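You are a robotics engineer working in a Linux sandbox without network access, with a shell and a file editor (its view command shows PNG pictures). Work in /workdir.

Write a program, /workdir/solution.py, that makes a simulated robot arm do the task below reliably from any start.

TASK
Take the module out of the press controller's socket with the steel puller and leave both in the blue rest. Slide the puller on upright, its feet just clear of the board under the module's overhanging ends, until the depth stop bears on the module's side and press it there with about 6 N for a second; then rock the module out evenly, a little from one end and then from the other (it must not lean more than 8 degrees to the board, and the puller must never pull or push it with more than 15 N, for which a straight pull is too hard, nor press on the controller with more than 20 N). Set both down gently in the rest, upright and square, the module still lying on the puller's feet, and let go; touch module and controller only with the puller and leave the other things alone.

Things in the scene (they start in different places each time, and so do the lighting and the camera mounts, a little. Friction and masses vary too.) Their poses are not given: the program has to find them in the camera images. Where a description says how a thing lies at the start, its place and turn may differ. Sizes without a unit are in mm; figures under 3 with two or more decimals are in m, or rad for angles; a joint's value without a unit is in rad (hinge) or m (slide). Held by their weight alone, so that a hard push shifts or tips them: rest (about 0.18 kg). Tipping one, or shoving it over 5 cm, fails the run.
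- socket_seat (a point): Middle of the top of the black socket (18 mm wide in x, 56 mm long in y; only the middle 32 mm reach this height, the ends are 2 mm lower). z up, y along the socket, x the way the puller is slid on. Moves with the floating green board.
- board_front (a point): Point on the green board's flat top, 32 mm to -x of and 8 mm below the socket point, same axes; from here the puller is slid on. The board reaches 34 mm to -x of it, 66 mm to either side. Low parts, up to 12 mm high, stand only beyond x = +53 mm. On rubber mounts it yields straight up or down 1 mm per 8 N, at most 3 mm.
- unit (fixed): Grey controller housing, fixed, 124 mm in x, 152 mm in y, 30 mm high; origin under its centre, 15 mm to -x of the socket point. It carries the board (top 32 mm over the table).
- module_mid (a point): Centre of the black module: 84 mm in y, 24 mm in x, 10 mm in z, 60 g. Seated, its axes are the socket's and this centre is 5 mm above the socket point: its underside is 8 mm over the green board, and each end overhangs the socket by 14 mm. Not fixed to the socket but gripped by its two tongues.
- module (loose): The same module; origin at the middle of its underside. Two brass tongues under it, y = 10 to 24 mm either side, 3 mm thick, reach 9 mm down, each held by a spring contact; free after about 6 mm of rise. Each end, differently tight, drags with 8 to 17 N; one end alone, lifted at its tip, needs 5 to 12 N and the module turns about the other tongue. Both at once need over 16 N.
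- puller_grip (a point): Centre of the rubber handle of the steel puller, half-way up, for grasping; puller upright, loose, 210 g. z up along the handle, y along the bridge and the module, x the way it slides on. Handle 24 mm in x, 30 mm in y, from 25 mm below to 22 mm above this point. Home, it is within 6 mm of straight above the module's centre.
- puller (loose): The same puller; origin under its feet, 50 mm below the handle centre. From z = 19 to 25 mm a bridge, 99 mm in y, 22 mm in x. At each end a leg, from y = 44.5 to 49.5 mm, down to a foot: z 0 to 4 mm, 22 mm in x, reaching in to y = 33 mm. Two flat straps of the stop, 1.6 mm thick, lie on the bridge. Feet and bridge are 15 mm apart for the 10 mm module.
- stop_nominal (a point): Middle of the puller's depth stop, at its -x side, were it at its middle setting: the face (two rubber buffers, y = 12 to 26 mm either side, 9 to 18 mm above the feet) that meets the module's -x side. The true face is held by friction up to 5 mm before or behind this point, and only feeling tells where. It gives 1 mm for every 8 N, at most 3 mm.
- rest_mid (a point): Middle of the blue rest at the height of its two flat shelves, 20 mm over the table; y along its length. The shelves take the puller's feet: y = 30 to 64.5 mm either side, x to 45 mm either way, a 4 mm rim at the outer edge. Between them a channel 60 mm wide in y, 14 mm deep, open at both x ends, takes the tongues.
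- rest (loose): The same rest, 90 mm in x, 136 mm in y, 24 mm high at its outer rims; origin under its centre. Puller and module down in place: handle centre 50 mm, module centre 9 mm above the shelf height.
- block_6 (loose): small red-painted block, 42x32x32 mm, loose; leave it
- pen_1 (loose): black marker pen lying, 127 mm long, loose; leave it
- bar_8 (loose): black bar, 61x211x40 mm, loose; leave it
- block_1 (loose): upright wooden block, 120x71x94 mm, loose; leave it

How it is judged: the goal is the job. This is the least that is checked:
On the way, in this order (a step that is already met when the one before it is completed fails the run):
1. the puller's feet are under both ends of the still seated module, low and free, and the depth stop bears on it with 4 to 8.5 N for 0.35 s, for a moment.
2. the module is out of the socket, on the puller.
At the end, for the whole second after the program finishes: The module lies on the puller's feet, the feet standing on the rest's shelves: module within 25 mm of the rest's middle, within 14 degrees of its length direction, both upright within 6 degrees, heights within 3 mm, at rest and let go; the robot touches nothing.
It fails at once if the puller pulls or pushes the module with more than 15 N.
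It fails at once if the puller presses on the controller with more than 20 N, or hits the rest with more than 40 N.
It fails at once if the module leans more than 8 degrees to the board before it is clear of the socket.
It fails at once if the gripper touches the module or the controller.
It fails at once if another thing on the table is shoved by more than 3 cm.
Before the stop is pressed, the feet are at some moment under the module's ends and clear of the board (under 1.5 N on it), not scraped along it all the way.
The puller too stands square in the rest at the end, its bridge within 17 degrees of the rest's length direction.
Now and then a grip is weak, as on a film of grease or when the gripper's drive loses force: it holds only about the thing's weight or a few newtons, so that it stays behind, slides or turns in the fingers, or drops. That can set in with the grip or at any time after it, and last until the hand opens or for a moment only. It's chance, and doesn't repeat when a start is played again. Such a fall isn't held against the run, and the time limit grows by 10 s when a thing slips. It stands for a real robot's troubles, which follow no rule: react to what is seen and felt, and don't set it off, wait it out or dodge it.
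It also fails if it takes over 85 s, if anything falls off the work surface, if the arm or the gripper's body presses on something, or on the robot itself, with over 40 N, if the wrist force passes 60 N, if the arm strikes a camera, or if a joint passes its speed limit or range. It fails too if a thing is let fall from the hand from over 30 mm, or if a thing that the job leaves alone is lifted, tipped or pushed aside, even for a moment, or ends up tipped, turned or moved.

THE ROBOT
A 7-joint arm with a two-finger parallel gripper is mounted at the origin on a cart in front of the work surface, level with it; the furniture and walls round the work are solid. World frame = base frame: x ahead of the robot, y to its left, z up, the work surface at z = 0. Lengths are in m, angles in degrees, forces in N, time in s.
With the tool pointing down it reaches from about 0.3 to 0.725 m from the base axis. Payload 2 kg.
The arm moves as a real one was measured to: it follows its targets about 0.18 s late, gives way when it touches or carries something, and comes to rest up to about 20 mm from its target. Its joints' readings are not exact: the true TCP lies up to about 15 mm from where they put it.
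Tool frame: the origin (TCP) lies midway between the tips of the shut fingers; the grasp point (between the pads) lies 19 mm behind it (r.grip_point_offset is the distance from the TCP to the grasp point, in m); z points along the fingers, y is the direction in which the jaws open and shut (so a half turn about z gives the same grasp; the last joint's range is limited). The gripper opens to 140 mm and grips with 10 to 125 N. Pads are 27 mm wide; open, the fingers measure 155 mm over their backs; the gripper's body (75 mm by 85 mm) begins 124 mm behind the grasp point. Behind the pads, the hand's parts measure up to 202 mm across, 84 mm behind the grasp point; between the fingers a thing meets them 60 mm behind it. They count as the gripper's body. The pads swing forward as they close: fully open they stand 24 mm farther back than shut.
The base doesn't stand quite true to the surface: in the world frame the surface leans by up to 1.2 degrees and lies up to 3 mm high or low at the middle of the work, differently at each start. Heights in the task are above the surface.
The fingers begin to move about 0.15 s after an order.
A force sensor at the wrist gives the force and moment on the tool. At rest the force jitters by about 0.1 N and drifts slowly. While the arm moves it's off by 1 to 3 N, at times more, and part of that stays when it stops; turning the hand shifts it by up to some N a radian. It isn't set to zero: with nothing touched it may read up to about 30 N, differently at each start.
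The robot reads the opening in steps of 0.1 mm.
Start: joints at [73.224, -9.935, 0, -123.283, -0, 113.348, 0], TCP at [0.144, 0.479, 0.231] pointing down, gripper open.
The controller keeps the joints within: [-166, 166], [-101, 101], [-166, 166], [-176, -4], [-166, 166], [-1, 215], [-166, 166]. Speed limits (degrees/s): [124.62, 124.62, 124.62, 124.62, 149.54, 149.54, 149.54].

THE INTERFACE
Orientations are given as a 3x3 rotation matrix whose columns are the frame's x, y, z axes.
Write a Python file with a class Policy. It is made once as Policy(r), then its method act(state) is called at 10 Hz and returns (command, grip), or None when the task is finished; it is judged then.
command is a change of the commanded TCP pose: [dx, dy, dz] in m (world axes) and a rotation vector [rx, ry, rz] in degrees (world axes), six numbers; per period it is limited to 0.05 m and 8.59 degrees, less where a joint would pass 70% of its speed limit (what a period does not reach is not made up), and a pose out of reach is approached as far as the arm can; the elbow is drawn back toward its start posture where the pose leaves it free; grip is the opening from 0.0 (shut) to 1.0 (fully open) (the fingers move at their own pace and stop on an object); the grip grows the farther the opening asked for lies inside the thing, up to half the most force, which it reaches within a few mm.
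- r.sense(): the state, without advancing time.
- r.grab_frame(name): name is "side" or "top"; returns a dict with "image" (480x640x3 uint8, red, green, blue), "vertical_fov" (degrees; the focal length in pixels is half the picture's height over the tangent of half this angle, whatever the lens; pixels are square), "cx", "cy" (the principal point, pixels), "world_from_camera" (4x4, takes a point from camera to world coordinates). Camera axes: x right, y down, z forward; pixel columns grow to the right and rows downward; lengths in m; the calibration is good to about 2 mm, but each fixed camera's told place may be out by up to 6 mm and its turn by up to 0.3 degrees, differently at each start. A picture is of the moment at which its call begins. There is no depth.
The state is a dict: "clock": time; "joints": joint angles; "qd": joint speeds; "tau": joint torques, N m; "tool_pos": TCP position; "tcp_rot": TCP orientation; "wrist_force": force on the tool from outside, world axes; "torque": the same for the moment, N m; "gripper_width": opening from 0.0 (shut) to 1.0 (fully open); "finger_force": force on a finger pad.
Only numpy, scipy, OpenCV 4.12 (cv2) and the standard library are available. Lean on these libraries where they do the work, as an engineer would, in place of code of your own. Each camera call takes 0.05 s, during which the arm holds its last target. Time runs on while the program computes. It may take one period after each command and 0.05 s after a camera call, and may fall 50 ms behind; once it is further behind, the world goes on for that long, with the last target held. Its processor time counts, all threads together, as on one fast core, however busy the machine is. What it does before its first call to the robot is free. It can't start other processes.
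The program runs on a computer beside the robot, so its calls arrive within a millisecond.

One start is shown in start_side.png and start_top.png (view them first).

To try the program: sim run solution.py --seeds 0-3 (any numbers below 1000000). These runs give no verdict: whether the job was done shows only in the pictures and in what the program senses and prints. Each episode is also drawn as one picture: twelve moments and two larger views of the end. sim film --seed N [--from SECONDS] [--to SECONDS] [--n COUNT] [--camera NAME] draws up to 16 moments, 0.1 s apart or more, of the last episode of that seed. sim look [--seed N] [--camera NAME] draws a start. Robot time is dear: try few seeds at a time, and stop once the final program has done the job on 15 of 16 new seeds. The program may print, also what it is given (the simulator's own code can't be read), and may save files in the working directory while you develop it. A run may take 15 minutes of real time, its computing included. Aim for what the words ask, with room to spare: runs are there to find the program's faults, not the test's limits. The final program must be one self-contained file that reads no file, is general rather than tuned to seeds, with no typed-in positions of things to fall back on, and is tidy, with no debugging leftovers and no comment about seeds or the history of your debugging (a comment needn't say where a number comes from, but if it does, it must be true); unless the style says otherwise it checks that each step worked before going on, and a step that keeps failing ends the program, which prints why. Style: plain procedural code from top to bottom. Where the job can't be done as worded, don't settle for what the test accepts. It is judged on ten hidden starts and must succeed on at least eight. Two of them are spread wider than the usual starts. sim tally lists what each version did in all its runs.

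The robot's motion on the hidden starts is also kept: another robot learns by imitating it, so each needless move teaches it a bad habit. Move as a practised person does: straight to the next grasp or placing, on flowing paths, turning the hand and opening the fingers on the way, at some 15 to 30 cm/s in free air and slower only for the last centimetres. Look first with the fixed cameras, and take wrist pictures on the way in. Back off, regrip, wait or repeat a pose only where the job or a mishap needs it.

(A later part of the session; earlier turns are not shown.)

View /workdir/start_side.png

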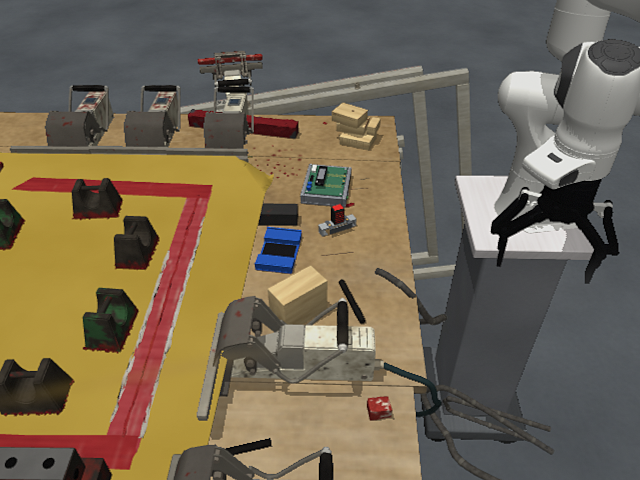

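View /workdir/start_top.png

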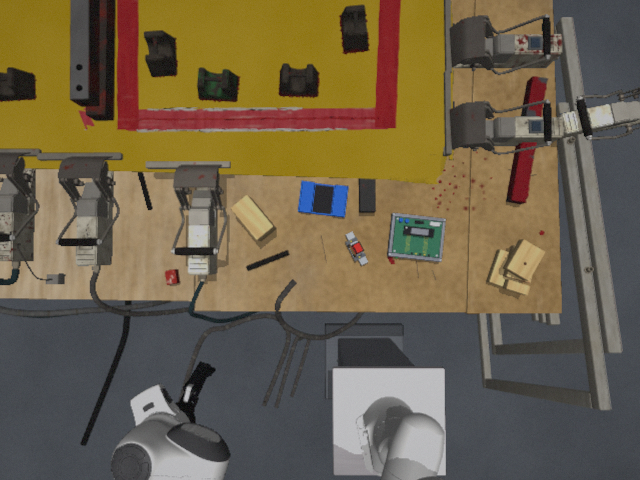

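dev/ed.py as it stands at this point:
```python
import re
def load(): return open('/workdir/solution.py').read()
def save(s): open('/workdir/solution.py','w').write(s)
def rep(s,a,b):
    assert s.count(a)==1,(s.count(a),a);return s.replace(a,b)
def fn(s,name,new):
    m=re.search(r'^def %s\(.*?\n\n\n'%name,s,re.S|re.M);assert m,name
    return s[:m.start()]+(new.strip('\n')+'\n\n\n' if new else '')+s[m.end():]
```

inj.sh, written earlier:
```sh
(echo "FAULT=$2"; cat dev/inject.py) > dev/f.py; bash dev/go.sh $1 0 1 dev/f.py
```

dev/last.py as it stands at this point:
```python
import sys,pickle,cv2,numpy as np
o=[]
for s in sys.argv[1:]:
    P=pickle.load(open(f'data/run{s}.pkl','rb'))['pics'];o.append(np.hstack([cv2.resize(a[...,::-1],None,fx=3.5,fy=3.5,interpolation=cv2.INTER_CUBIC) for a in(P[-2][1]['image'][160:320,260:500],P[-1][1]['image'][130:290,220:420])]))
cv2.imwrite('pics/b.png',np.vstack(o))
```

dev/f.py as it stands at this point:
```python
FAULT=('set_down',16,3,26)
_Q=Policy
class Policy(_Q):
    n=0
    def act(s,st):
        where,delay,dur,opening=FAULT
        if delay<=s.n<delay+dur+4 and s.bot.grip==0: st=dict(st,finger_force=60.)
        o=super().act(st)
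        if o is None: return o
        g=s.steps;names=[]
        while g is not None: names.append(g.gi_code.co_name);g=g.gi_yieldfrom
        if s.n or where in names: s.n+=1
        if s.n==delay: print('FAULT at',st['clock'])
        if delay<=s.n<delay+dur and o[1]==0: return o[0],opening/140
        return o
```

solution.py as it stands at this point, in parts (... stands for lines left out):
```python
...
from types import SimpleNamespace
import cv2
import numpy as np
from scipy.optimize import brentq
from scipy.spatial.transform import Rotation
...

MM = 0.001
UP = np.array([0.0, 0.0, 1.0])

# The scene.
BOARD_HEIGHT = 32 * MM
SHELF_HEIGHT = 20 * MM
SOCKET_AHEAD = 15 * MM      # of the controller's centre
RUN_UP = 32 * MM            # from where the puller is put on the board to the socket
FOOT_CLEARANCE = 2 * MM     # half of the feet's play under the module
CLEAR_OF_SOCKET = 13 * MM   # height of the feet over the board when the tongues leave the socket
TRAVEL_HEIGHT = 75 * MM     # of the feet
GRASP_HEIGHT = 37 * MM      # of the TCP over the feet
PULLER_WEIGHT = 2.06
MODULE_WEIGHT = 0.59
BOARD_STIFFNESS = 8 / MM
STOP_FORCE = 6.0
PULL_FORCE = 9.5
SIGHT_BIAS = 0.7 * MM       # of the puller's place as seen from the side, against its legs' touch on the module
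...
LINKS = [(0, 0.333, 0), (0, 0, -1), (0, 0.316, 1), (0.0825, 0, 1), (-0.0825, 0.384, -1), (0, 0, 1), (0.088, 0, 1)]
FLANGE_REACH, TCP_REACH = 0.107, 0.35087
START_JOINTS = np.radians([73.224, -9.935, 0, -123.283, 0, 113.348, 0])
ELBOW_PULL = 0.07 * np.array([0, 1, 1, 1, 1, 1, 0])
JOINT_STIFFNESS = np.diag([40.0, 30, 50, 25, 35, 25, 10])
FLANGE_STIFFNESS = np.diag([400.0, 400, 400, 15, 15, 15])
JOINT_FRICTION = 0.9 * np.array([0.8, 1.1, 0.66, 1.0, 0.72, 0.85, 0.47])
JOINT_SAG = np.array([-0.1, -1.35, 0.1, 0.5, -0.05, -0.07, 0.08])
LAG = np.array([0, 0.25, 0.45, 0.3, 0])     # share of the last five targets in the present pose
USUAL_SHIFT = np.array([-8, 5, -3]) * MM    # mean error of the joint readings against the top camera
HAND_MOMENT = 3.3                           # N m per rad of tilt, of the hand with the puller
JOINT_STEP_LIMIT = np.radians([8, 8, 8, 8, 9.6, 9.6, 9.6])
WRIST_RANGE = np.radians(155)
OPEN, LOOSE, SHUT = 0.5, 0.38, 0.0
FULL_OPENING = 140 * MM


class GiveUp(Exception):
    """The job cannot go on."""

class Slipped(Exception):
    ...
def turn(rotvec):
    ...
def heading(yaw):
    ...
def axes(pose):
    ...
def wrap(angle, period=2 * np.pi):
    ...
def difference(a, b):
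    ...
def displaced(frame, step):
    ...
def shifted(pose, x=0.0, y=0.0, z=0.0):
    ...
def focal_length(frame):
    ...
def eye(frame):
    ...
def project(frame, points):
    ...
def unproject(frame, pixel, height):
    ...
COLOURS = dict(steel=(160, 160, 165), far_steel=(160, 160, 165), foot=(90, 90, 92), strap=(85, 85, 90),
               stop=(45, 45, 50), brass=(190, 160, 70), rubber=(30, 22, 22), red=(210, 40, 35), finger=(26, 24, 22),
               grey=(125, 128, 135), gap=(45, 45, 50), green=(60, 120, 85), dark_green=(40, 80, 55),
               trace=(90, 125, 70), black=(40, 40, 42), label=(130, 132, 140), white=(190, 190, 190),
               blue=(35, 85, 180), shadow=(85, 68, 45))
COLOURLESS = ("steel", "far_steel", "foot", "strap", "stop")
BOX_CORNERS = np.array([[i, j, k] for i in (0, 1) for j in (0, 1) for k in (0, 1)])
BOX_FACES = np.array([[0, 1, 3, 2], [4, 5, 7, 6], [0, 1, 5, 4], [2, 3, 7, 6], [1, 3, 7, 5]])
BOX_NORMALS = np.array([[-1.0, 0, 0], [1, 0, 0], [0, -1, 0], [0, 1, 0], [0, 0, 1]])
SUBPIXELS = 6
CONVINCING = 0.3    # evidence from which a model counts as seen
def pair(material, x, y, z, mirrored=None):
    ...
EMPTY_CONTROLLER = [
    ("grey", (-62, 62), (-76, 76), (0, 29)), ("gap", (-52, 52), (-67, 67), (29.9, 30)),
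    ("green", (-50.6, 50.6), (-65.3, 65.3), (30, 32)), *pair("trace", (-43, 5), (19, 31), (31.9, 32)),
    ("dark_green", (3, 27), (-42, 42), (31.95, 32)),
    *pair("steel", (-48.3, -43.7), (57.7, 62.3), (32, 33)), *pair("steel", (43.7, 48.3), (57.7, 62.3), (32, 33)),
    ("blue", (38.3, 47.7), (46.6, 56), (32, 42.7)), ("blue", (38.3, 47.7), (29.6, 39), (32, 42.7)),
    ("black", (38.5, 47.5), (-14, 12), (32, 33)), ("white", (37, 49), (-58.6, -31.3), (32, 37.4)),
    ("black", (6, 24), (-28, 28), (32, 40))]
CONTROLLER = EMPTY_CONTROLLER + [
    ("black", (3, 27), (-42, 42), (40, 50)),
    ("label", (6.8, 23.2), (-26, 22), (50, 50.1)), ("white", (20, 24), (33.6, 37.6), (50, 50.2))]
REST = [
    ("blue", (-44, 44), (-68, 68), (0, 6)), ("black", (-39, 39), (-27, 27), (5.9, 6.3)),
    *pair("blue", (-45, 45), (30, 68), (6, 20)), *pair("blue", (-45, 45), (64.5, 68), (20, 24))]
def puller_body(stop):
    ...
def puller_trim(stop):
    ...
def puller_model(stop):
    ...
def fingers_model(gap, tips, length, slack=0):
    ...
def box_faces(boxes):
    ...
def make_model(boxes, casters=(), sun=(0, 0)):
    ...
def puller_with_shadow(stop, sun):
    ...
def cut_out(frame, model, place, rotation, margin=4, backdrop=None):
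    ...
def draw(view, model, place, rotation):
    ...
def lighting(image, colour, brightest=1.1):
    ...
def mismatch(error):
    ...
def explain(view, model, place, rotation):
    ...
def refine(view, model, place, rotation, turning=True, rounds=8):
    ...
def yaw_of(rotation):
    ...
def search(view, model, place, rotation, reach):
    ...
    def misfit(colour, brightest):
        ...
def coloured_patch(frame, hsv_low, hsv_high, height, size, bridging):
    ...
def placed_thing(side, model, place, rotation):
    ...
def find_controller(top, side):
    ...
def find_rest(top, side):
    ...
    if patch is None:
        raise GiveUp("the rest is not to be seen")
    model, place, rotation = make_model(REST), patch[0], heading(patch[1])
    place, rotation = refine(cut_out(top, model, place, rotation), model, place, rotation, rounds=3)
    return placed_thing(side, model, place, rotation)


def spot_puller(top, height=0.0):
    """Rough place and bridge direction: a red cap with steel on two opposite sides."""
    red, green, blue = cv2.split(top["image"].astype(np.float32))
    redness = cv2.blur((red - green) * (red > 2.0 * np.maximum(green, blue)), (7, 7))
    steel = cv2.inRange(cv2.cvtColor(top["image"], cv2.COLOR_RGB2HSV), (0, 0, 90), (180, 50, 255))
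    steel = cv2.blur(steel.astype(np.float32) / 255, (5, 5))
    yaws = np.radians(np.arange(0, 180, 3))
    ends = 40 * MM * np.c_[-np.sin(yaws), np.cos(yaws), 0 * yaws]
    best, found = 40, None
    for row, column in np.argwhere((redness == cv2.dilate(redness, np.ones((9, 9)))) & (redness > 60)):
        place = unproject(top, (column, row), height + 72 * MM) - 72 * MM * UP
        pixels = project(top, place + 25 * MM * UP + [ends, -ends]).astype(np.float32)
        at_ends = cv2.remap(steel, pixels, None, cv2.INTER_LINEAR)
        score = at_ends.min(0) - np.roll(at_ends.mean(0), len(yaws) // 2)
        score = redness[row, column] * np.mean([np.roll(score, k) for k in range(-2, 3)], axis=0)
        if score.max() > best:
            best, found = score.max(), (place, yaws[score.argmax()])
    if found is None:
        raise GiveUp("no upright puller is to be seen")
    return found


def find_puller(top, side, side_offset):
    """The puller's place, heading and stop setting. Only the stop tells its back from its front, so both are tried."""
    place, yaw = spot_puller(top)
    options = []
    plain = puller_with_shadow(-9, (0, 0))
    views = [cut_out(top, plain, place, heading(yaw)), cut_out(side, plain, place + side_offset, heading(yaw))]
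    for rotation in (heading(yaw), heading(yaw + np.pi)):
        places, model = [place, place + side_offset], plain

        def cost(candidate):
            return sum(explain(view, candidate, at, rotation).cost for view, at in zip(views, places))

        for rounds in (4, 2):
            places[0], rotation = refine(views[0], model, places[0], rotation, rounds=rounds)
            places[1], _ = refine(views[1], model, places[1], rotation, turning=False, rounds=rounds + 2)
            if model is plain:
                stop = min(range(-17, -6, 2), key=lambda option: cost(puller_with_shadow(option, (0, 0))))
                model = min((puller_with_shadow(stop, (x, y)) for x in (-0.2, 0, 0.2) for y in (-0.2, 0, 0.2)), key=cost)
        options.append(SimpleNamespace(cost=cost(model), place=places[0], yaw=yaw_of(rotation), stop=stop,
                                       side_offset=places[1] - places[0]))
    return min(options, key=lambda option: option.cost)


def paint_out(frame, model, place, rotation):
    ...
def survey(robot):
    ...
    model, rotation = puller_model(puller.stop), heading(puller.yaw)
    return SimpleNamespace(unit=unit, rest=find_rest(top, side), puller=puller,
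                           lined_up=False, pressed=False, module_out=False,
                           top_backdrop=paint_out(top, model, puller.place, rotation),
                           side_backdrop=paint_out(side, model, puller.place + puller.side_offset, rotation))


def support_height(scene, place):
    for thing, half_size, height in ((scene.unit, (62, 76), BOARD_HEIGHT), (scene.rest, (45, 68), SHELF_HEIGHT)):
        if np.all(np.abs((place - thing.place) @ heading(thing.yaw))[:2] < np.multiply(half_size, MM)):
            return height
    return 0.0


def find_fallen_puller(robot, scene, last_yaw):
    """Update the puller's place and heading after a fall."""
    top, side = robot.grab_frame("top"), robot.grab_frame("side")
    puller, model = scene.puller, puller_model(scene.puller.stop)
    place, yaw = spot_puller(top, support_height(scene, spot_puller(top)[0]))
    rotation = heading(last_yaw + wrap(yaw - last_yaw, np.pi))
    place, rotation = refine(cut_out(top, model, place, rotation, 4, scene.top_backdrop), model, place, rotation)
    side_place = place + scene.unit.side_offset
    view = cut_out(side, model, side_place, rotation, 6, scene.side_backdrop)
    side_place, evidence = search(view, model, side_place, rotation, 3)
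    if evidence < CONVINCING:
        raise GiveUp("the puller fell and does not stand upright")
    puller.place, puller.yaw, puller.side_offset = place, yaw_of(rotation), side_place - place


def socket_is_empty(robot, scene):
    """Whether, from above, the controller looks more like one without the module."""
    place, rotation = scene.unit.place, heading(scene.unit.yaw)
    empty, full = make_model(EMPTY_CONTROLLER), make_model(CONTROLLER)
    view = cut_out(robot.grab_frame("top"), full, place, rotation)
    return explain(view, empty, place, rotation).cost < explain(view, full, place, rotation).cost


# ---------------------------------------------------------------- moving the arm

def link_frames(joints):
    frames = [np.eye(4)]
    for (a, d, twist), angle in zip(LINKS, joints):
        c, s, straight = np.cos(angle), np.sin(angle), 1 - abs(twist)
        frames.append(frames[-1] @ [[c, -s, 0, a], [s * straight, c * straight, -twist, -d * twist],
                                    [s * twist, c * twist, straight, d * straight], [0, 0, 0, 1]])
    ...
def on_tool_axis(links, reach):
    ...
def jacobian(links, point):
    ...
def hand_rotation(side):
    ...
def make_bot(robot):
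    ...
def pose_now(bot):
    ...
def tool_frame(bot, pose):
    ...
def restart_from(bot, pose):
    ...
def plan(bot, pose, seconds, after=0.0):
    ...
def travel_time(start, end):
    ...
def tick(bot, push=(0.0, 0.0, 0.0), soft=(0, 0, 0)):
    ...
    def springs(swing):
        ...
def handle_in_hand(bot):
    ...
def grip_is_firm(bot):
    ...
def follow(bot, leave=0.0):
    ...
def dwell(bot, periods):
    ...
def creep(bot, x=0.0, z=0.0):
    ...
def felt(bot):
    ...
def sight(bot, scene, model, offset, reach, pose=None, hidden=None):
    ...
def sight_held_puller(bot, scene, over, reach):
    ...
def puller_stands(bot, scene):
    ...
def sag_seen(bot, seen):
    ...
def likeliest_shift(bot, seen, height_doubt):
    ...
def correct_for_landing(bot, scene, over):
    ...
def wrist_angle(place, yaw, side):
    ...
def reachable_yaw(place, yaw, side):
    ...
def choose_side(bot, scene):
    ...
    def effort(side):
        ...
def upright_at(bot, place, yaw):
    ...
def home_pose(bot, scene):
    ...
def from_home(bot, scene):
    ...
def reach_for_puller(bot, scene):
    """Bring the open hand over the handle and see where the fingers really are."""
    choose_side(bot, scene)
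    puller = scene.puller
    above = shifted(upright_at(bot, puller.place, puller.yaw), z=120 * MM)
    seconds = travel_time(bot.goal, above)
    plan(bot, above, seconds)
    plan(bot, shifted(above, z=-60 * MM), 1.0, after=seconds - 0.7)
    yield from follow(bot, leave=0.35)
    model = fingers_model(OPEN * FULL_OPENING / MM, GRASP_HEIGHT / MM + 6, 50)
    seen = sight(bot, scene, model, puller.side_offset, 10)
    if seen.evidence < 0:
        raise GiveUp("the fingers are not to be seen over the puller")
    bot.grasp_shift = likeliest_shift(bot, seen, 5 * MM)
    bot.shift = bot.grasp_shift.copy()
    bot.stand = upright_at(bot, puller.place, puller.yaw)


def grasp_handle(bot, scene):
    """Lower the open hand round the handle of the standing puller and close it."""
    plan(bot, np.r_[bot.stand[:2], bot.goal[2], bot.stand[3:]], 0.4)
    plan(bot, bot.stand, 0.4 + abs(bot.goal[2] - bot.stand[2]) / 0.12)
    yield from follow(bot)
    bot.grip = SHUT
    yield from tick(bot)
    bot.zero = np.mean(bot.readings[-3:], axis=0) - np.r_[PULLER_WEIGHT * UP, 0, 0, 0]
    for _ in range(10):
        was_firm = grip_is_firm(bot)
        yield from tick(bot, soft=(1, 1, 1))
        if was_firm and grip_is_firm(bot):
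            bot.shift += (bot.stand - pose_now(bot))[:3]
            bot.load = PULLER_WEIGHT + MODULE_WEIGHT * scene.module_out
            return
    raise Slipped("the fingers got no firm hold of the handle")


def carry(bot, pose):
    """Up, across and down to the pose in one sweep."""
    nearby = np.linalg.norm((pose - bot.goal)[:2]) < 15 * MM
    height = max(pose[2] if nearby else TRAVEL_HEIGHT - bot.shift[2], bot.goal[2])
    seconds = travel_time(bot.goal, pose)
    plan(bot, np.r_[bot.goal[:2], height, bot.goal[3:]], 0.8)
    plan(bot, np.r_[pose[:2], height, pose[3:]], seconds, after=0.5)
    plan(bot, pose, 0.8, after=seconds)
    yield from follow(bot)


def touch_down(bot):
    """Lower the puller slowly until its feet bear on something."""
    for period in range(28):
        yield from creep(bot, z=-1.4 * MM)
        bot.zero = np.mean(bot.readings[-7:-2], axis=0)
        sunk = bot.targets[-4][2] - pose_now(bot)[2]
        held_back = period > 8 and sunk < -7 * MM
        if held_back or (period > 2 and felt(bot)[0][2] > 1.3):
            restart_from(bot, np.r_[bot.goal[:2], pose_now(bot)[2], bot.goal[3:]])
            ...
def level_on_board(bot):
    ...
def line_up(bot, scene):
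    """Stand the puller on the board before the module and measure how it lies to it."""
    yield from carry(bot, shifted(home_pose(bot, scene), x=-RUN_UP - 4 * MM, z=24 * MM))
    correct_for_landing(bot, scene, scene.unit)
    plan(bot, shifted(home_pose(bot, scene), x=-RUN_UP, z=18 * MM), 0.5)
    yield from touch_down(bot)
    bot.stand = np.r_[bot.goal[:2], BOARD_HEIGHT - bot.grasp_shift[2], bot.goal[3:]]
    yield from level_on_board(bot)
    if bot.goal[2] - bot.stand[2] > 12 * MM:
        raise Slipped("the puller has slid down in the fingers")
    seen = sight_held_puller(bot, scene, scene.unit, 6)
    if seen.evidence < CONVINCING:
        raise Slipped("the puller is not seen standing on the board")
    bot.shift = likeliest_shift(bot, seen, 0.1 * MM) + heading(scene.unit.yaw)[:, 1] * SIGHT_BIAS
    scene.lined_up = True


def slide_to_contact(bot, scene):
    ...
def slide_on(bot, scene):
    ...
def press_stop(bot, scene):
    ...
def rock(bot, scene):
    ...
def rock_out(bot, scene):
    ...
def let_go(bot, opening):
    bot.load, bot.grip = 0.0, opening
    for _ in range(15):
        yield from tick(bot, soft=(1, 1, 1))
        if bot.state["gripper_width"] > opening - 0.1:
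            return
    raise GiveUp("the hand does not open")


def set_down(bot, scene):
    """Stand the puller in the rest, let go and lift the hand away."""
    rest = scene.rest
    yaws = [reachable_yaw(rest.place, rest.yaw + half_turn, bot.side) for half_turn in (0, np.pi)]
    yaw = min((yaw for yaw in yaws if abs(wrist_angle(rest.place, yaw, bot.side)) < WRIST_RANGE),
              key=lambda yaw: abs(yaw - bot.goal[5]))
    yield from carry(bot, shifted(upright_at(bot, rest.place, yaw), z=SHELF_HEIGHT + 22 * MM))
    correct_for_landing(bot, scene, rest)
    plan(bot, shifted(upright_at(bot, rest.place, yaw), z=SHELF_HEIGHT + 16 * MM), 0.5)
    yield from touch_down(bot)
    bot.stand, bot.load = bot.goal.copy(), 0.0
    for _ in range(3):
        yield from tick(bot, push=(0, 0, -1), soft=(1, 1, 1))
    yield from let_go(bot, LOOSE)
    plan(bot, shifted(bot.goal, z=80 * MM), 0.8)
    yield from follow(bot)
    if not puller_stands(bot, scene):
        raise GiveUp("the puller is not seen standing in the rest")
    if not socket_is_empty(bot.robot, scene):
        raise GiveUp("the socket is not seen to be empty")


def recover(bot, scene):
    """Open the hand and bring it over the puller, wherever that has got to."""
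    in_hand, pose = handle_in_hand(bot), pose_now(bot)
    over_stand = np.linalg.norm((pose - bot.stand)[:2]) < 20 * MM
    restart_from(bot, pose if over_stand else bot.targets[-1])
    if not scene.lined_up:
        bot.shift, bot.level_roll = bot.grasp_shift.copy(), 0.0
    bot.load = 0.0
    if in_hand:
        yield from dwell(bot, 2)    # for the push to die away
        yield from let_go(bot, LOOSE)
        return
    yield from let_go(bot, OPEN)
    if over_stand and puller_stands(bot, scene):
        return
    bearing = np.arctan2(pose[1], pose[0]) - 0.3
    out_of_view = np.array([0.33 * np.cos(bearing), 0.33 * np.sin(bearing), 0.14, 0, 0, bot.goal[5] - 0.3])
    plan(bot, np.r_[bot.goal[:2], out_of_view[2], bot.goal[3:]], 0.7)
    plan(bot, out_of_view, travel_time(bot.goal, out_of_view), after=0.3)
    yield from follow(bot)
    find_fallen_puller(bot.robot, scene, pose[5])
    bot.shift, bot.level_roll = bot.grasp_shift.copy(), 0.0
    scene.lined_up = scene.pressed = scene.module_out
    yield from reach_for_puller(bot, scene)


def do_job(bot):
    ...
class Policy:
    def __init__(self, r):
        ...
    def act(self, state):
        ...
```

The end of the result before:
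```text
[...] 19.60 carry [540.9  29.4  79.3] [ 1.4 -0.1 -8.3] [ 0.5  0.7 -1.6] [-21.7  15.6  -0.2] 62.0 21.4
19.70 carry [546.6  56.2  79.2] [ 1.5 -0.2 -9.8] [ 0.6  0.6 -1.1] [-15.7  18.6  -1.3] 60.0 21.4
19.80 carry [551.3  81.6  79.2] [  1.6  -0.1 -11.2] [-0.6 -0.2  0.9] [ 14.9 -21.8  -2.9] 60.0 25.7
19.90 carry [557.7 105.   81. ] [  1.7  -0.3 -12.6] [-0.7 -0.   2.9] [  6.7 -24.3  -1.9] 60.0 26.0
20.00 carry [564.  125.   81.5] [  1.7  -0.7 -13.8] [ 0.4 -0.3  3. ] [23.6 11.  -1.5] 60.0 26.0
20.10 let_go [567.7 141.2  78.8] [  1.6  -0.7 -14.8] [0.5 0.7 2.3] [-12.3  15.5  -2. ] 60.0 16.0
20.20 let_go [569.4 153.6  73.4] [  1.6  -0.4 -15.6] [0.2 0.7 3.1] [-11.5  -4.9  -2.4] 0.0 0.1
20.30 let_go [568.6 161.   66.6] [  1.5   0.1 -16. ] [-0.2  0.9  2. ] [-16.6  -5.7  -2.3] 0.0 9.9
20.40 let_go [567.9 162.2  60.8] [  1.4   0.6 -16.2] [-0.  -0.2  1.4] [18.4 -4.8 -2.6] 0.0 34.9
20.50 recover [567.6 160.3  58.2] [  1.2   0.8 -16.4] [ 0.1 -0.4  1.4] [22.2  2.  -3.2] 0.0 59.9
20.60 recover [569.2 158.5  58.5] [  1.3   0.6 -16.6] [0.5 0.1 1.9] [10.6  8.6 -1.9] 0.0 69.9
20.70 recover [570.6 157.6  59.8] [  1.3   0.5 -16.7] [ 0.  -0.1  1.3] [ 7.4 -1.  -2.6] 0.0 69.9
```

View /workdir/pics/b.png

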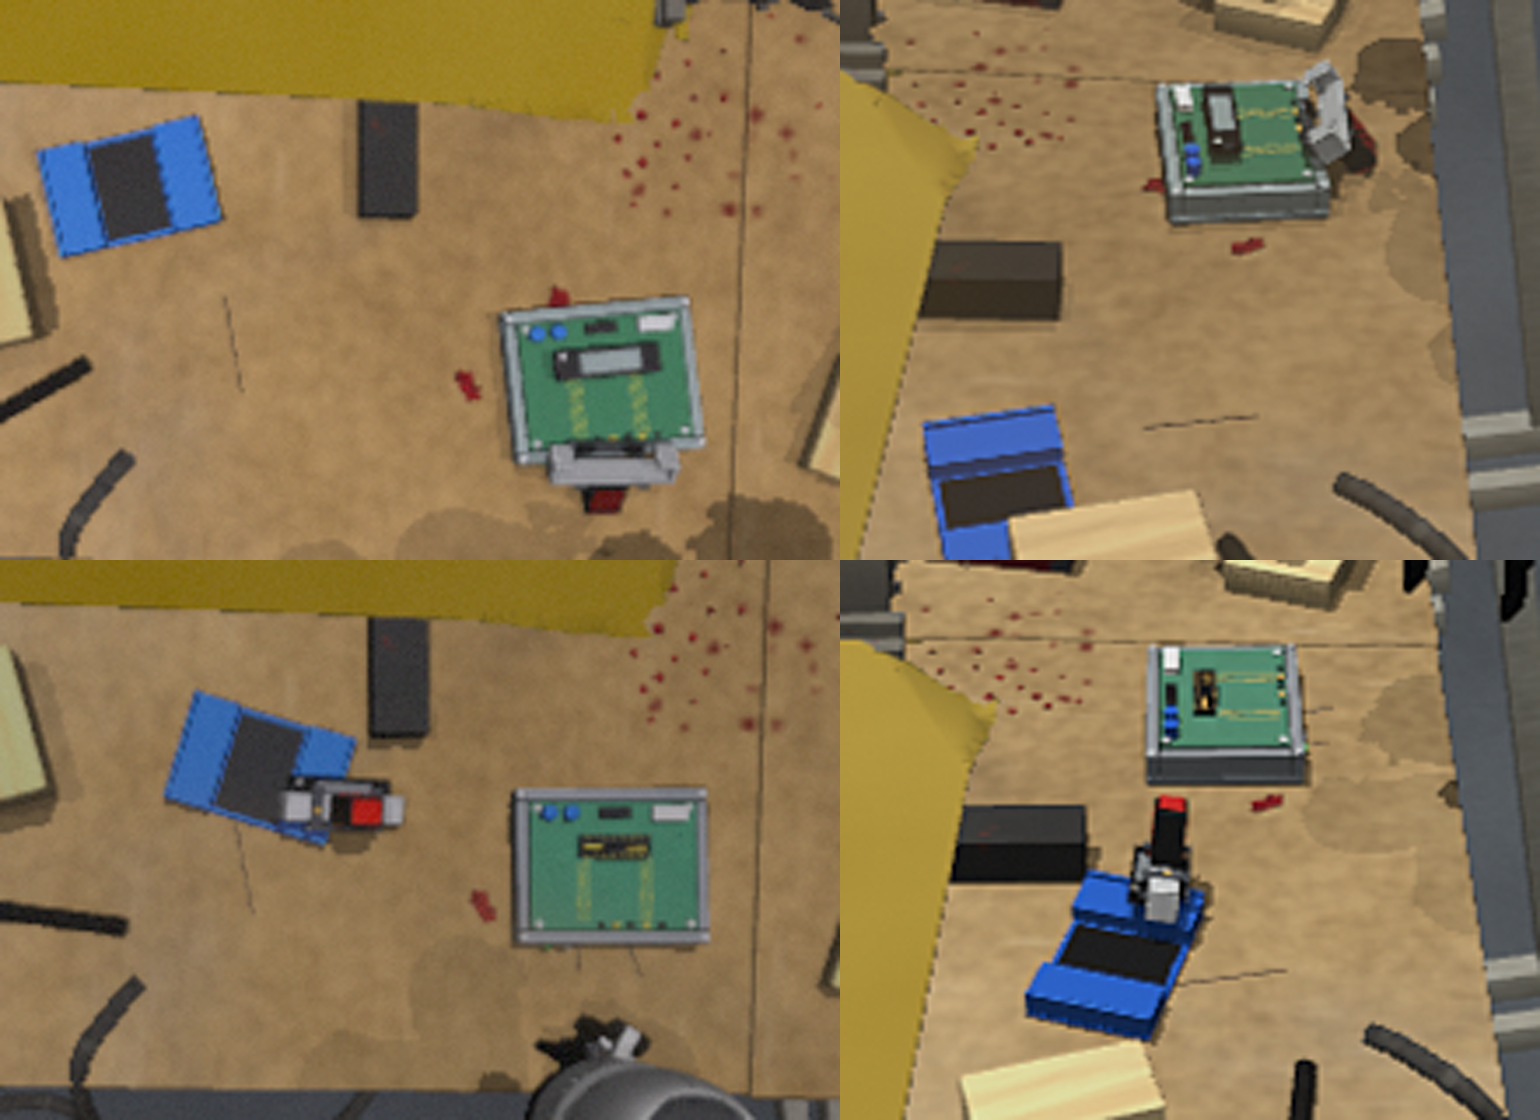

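```bash
cd /workdir; python3 - <<'E'
import sys;sys.path.insert(0,'/workdir/dev')
from ed import *
s=load()
s=rep(s,"def spot_puller(top, height=0.0):","def spot_puller(top):")
s=rep(s,"unproject(top, (column, row), height + 72 * MM) - 72 * MM * UP","unproject(top, (column, row), PULLER_HEIGHT) - PULLER_HEIGHT * UP")
s=rep(s,"SOCKET_AHEAD =","PULLER_HEIGHT = 72 * MM\nFOOT_SPACING = 90 * MM\nSOCKET_AHEAD =")
s=rep(s,'''    red, green, blue = cv2.split(top["image"].astype(np.float32))
    redness = cv2.blur((red - green) * (red > 2.0 * np.maximum(green, blue)), (7, 7))
''','''    redness = cap_redness(top)
''')
s=rep(s,"def spot_puller(top):",'''def cap_redness(frame):
    """How red the picture is, averaged over the size of the handle's cap."""
    red, green, blue = cv2.split(frame["image"].astype(np.float32))
    return cv2.blur((red - green) * (red > 2 * np.maximum(green, blue)), (7, 7))


def spot_puller(top):''')
s=rep(s,"yaw=yaw_of(rotation), stop=stop,","yaw=yaw_of(rotation), roll=0.0, stop=stop,")
s=fn(s,'support_height','')
s=fn(s,'find_fallen_puller','''
def find_fallen_puller(robot, scene, last_yaw):
    """Update the puller's pose after a fall. Each foot may have landed on the table, the rest or the controller."""
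    top, side = robot.grab_frame("top"), robot.grab_frame("side")
    puller, model = scene.puller, puller_model(scene.puller.stop)
    cap = cv2.minMaxLoc(cap_redness(top) - cap_redness(scene.top_backdrop))[3]
    view = cut_out(top, model, unproject(top, cap, PULLER_HEIGHT) * [1, 1, 0], heading(last_yaw), 12, scene.top_backdrop)

    def under_cap(feet, yaw):
        rotation = heading(yaw) @ turn([np.arcsin((feet[0] - feet[1]) / FOOT_SPACING), 0, 0])
        handle = PULLER_HEIGHT * rotation[:, 2]
        return unproject(top, cap, np.mean(feet) + handle[2]) - handle, rotation

    stances = [(0, 0)] + [feet for high in (SHELF_HEIGHT, BOARD_HEIGHT) for feet in ((high, high), (high, 0), (0, high))]
    options = []
    for feet in stances:
        guesses = [under_cap(feet, last_yaw + np.radians(change)) for change in range(-60, 61, 10)]
        place, rotation = refine(view, model, *min(guesses, key=lambda guess: explain(view, model, *guess).cost))
        side_place = place + puller.side_offset
        side_view = cut_out(side, model, side_place, rotation, 4, scene.side_backdrop)
        options.append((search(side_view, model, side_place, rotation, 1)[1], place, rotation))
    evidence, place, rotation = max(options, key=lambda option: option[0])
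    if evidence < CONVINCING:
        raise GiveUp("the puller fell and is not on its feet")
    puller.place, puller.yaw, puller.roll = place, yaw_of(rotation), np.arcsin(rotation[2, 1])
''')
s=rep(s,"    bot.stand = upright_at(bot, puller.place, puller.yaw)\n","    bot.stand = upright_at(bot, puller.place, puller.yaw) + lean\n")
s=rep(s,"    above = shifted(upright_at(bot, puller.place, puller.yaw), z=","    lean = np.array([0, 0, 0, puller.roll, 0, 0])\n    above = shifted(upright_at(bot, puller.place, puller.yaw) + lean, z=")
s=rep(s,"OPEN, LOOSE, SHUT = 0.5, 0.38, 0.0","OPEN, LOOSE, SHUT = 0.5, 0.24, 0.0          # loose fingers still keep the puller from toppling")
s=rep(s,"opening - 0.1:","0.85 * opening:")
s=rep(s,"    yield from let_go(bot, LOOSE)\n    plan(","    yield from let_go(bot, OPEN)\n    plan(")
s=rep(s,'def carry(bot, pose):','def plan_carry(bot, pose):')
s=rep(s,"    plan(bot, pose, 0.8, after=seconds)\n    yield from follow(bot)\n",'''    plan(bot, pose, 0.8, after=seconds)


def bring_to_board(bot, scene):
    """Carry the puller to above the board; if the grip fails as it sets off, put it back."""
    plan_carry(bot, shifted(home_pose(bot, scene), x=-RUN_UP - 4 * MM, z=24 * MM))
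    while bot.legs:
        yield from tick(bot)
        if not grip_is_firm(bot) and np.linalg.norm((bot.targets[-1] - bot.stand)[:2]) < 15 * MM:
            restart_from(bot, bot.targets[-1])
            yield from lower_to_stand(bot)
            raise Slipped("the grip gave way on lifting")
''')
s=rep(s,"    yield from carry(bot, shifted(home_pose(bot, scene), x=-RUN_UP - 4 * MM, z=24 * MM))\n","    yield from bring_to_board(bot, scene)\n")
s=rep(s,"    yield from carry(bot, shifted(upright_at(bot, rest.place, yaw), z=SHELF_HEIGHT + 22 * MM))\n","    plan_carry(bot, shifted(upright_at(bot, rest.place, yaw), z=SHELF_HEIGHT + 22 * MM))\n    yield from follow(bot)\n")
a=s.index("    plan(bot, np.r_[bot.stand[:2]");b=s.index("    bot.grip = SHUT");body=s[a:b]
s=s[:a]+"    yield from lower_to_stand(bot)\n"+s[b:]
s=rep(s,"def grasp_handle(","def lower_to_stand(bot):\n"+body+"\n\ndef grasp_handle(")
save(s)
E
cat > dev/t6.py <<'E'
import sys,pickle;sys.path[:0]=['dev','.']
from solution import *
for s in(22,24,20,17):
    R=pickle.load(open(f'data/run{s}.pkl','rb'));P={n:f for n,f,_ in R['pics'][-2:]};sc=R['scene']
    try: find_fallen_puller(SimpleNamespace(grab_frame=P.get),sc,-.2);print(s,sc.puller)
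    except GiveUp as e: print(s,e)
L=pickle.load(open(f'data/run19.pkl','rb'))['log'];print([(round(l['clock'],1),round(l['finger_force'])) for l in L[38:80]])
E
python3 dev/t6.py
```

```text
22 the puller fell and is not on its feet
24 namespace(cost=np.float32(2769.9375), place=array([0.52823679, 0.12119653, 0.016     ]), yaw=np.float64(-0.09733828951742171), stop=-9, side_offset=array([ 0.00754374, -0.01197695,  0.        ]), roll=np.float64(0.36350839641262944))
20 the puller fell and is not on its feet
17 the puller fell and is not on its feet
[(4.3, 0), (4.4, 0), (4.5, 0), (4.6, 0), (4.7, 0), (4.8, 61), (4.9, 61), (5.0, 62), (5.1, 41), (5.2, 37), (5.3, 37), (5.4, 37), (5.5, 37), (5.6, 37), (5.7, 37), (5.8, 37), (5.9, 37), (6.0, 37), (6.1, 37), (6.2, 37), (6.3, 37), (6.4, 37), (6.5, 37), (6.6, 37), (6.7, 37), (6.8, 37), (7.0, 37), (7.1, 37), (7.2, 37), (7.3, 37), (7.4, 37), (7.5, 37), (7.6, 37), (7.7, 37), (7.8, 37), (7.9, 37), (8.0, 37), (8.1, 37), (8.2, 37), (8.3, 37), (8.4, 37), (8.5, 37)]
```

```bash
cd /workdir; python3 - <<'E'
import sys;sys.path.insert(0,'/workdir/dev')
from ed import *
s=load()
s=rep(s,'''    view = cut_out(top, model, unproject(top, cap, PULLER_HEIGHT) * [1, 1, 0], heading(last_yaw), 12, scene.top_backdrop)
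''','''    spot = unproject(top, cap, PULLER_HEIGHT) - PULLER_HEIGHT * UP
    view = cut_out(top, model, spot, heading(last_yaw), 12, scene.top_backdrop)
    nearest, high = min((scene.rest, SHELF_HEIGHT), (scene.unit, BOARD_HEIGHT),
                        key=lambda support: np.linalg.norm(support[0].place - spot))
''')
a=s.index("    stances = [");b=s.index("    options = []",a);s=s[:a]+s[b:]
s=rep(s,"for feet in stances:","for feet in ((0, 0), (high, high), (high, 0), (0, high)):")
s=rep(s,"side_place = place + puller.side_offset","side_place = place + nearest.side_offset")
s=rep(s,"np.arcsin(rotation[2, 1])\n","np.arcsin(rotation[2, 1])\n    puller.side_offset = nearest.side_offset\n")
save(s)
E
python3 dev/t6.py | head -2;  bash dev/inj.sh 22 "('line_up',16,3,26)"; bash dev/inj.sh 24 "('set_down',16,3,26)"; bash dev/inj.sh 25 "('line_up',10,4,26)"; python3 dev/last.py 22 24 25
```

View /workdir/pics/b.png

```text
22 the puller fell and is not on its feet
24 namespace(cost=np.float32(2769.9375), place=array([0.52926475, 0.11573431, 0.01      ]), yaw=np.float64(-0.06130972991540238), stop=-9, side_offset=array([ 0.00806925, -0.01502371,  0.        ]), roll=np.float64(0.2240930923013708))
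seed 22: ran (14.59 s, 0.64 s of it while the program computed)
  peaks (forces smoothed over 0.04 s; joint_speed as a share of its limit): {'wrist_N': 20.58, 'joint_speed': 0.27}
  printed:
    KEY 0.473048 unit [ 0.46 -0.12  0.  ] 6 puller [0.5 0.1 0. ] 53 -13 rest [0.62 0.27 0.  ]
     see t3.1 [-10.46   2.66  -3.  ] d [-2.46 -2.34] ev 0.61 h 61.4
    FAULT at 6.1167
     see t6.8 [-1.72 52.39 -1.18] d [ 8.43 48.25] ev 0.46 h 3.9
    Gripping again: the puller has slid down in the fingers
    Gripping again: the fingers got no firm hold of the handle
     see t11.3 [-4.19 21.41 -2.16] d [ 6.26 17.69] ev 0.02 h 0.1
    Giving up: the puller fell and is not on its feet
seed 22 drawn, picture: /workdir/pics/film_56_22.png
1 run
seed 24: ran (31.71 s, 0.61 s of it while the program computed)
  peaks (forces smoothed over 0.04 s; joint_speed as a share of its limit): {'wrist_N': 12.1, 'joint_speed': 0.48}
  printed:
    KEY 0.440629 unit [ 0.49 -0.1   0.  ] 0 puller [0.44 0.04 0.  ] 68 -9 rest [0.56 0.18 0.  ]
     see t3.1 [-14.05  10.73  -3.  ] d [-6.05  5.73] ev 0.84 h 48.7
     see t6.7 [-12.88  14.48  -3.46] d [0.65 6.16] ev 0.81 h 20.0
     see t9.9 [-12.32  15.53  -1.45] d [0.64 4.67] ev 0.85 h -4.4
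     contact -1.8 (expected -3) [-1.27  0.11  0.45] [-0.06 -0.08 -0.02]
     see t18.1 [-12.26  16.24  -1.45] d [0.06 0.01] ev 0.73 h 23.1
    FAULT at 19.6083
    Gripping again: the puller left the fingers
     see t24.3 [-13.5   11.05  -4.91] d [0.69 2.74] ev 0.53 h 69.9
     see t27.4 [-17.16   2.64  -5.82] d [-1.12 -7.28] ev 0.78 h 15.6
     see t30.2 [-16.59  11.26  -2.74] d [0.78 5.31] ev 0.85 h 66.2
seed 24 drawn, picture: /workdir/pics/film_57_24.png
1 run
seed 25: ran (10.14 s, 0.59 s of it while the program computed)
  peaks (forces smoothed over 0.04 s; joint_speed as a share of its limit): {'wrist_N': 3.45, 'joint_speed': 0.37}
  printed:
    KEY 0.462361 unit [0.61 0.25 0.  ] 11 puller [0.42 0.11 0.  ] -11 -11 rest [ 0.45 -0.13  0.  ]
     see t2.8 [-14.55   3.64  -3.  ] d [-6.55 -1.36] ev 0.50 h 59.5
    FAULT at 5.275
    Gripping again: the puller left the fingers
    Giving up: the puller fell and is not on its feet
seed 25 drawn, picture: /workdir/pics/film_58_25.png
1 run
```

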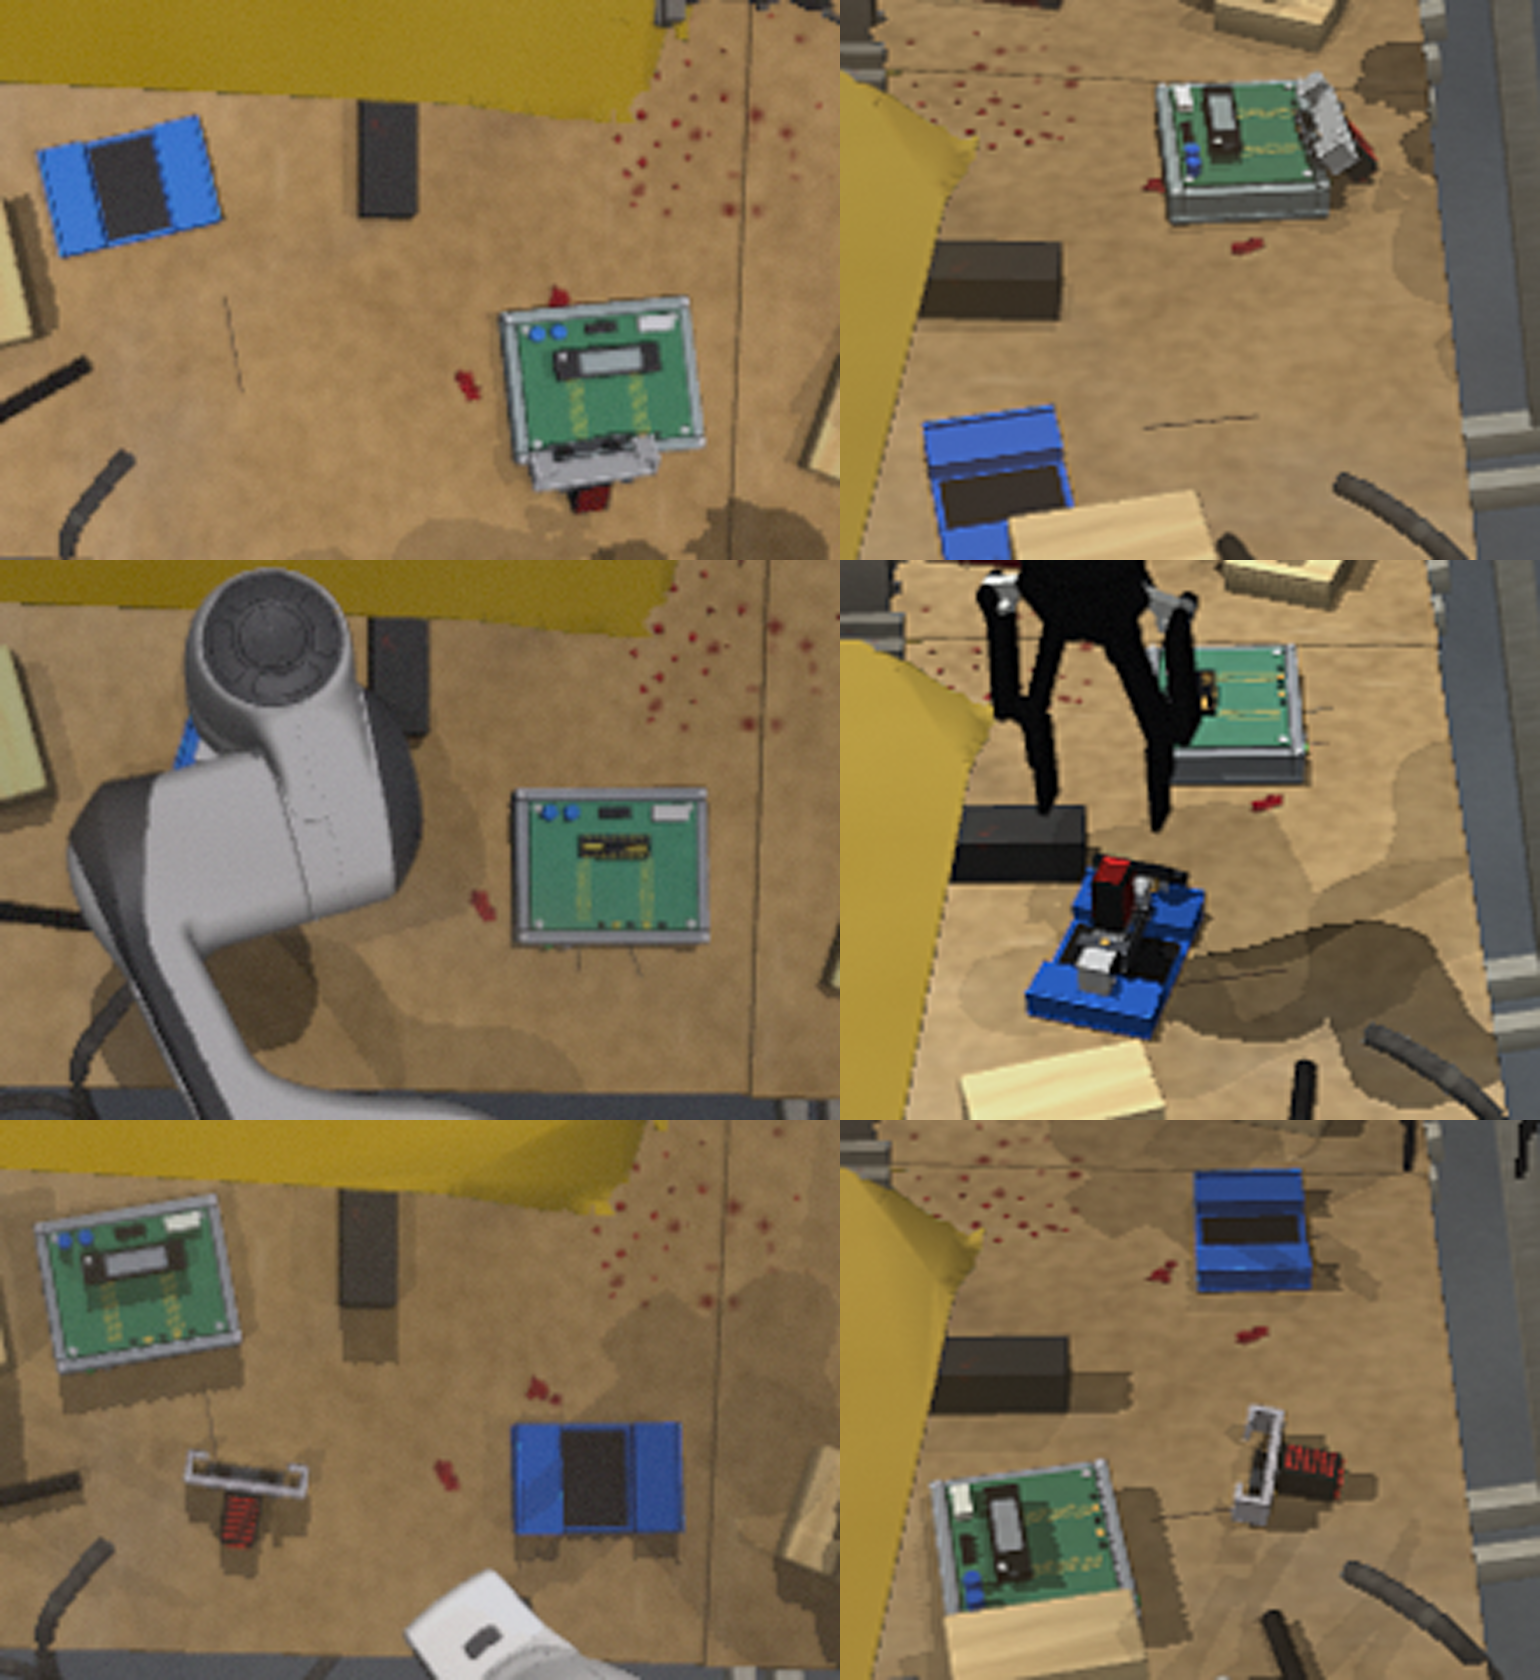

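```bash
cd /workdir; cat > dev/t7.py <<'E'
import sys,pickle;sys.path[:0]=['dev','.']
from solution import *
np.set_printoptions(precision=1,suppress=True,linewidth=190)
for s in(2,8,9,10,11,12,13,14,15,16,17,18,19,20,21,23,24):
    L=pickle.load(open(f'data/run{s}.pkl','rb'))['log'];F=np.array([l['wrist_force'][2] for l in L]);T=[l['tag'] for l in L]
    last=lambda t:max(i for i in range(len(T)) if T[i]==t)
    j=last('touch_down');k=last('let_go');g=T.index('touch_down');c=next(i for i,l in enumerate(L) if l['finger_force']>10);b=T.index('level_on_board')
    print(s,'pick %.2f'%(F[c-6:c-1].mean()-F[c+6:c+16].mean()),'pick2 %.2f'%(F[c-6:c-1].mean()-F[b-7:b-2].mean()),'gain %.2f'%(F[b-7:b-2].mean()-F[j-7:j-1].mean()),'release %.2f'%(F[k+1:].mean()-F[j-7:j-1].mean()),F[k:]-F[j-7:j-1].mean())
E
python3 dev/t7.py
```

```text
2 pick 1.74 pick2 1.70 gain 0.88 release 2.77 [2.8 3.1 2.9 2.5 2.1 1.9 2.8 2.3 3.4 4. ]
8 pick 1.54 pick2 1.59 gain 0.78 release 2.38 [2.7 2.8 2.6 2.3 1.9 1.4 2.2 2.5 2.2 3.5]
9 pick 1.43 pick2 1.77 gain 0.91 release 2.70 [2.8 3.1 3.  2.6 2.1 1.6 3.4 2.5 2.5 3.5]
10 pick 1.54 pick2 1.60 gain 0.54 release 2.28 [2.4 2.5 2.3 2.  1.8 1.6 1.6 2.4 2.9 3.5]
11 pick 1.49 pick2 1.53 gain 0.52 release 2.12 [2.7 2.6 2.5 2.  1.7 1.6 1.6 2.  2.  3.2]
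12 pick 1.45 pick2 1.59 gain 0.46 release 2.58 [2.5 3.  3.  2.2 1.8 2.1 2.3 2.6 2.6 3.4]
13 pick 1.18 pick2 1.25 gain 0.85 release 2.43 [2.2 3.  3.  2.1 1.7 1.  1.8 2.2 3.1 4. ]
14 pick 1.56 pick2 1.66 gain 0.69 release 2.50 [2.9 2.8 2.7 2.4 1.7 1.3 2.3 1.8 3.7 3.8]
15 pick 1.48 pick2 1.55 gain 0.56 release 2.34 [2.5 2.5 2.4 2.1 1.8 1.4 2.  2.  3.  3.8]
16 pick 1.66 pick2 1.82 gain 0.43 release 2.54 [2.7 2.7 2.5 2.  2.4 2.1 2.  2.5 2.3 4.2]
17 pick 1.47 pick2 1.73 gain 0.33 release 2.19 [2.5 2.4 2.5 2.1 1.7 1.4 1.4 2.  2.6 3.5]
18 pick -0.55 pick2 1.72 gain 0.53 release 2.29 [2.7 3.  2.7 1.9 1.6 1.6 1.9 1.9 3.1 2.8]
19 pick 1.92 pick2 1.81 gain 0.62 release 2.44 [2.5 2.7 2.8 2.  1.7 1.6 2.3 2.3 3.2 3.2]
20 pick 1.11 pick2 1.35 gain 1.34 release 2.69 [2.7 3.1 2.8 2.7 2.1 1.9 2.1 2.6 3.5 3.6]
21 pick 1.53 pick2 1.84 gain 0.24 release 2.19 [2.5 2.2 2.3 1.7 1.4 2.2 2.2 2.3 2.3 3.1]
23 pick 1.58 pick2 1.87 gain 0.61 release 2.39 [3.  2.8 2.5 2.  1.5 2.1 2.  2.5 2.9 3.3]
24 pick 1.40 pick2 1.61 gain -0.08 release 1.46 [2.  1.6 1.7 1.4 0.5 0.5 0.8 1.4 2.2 3. ]
```

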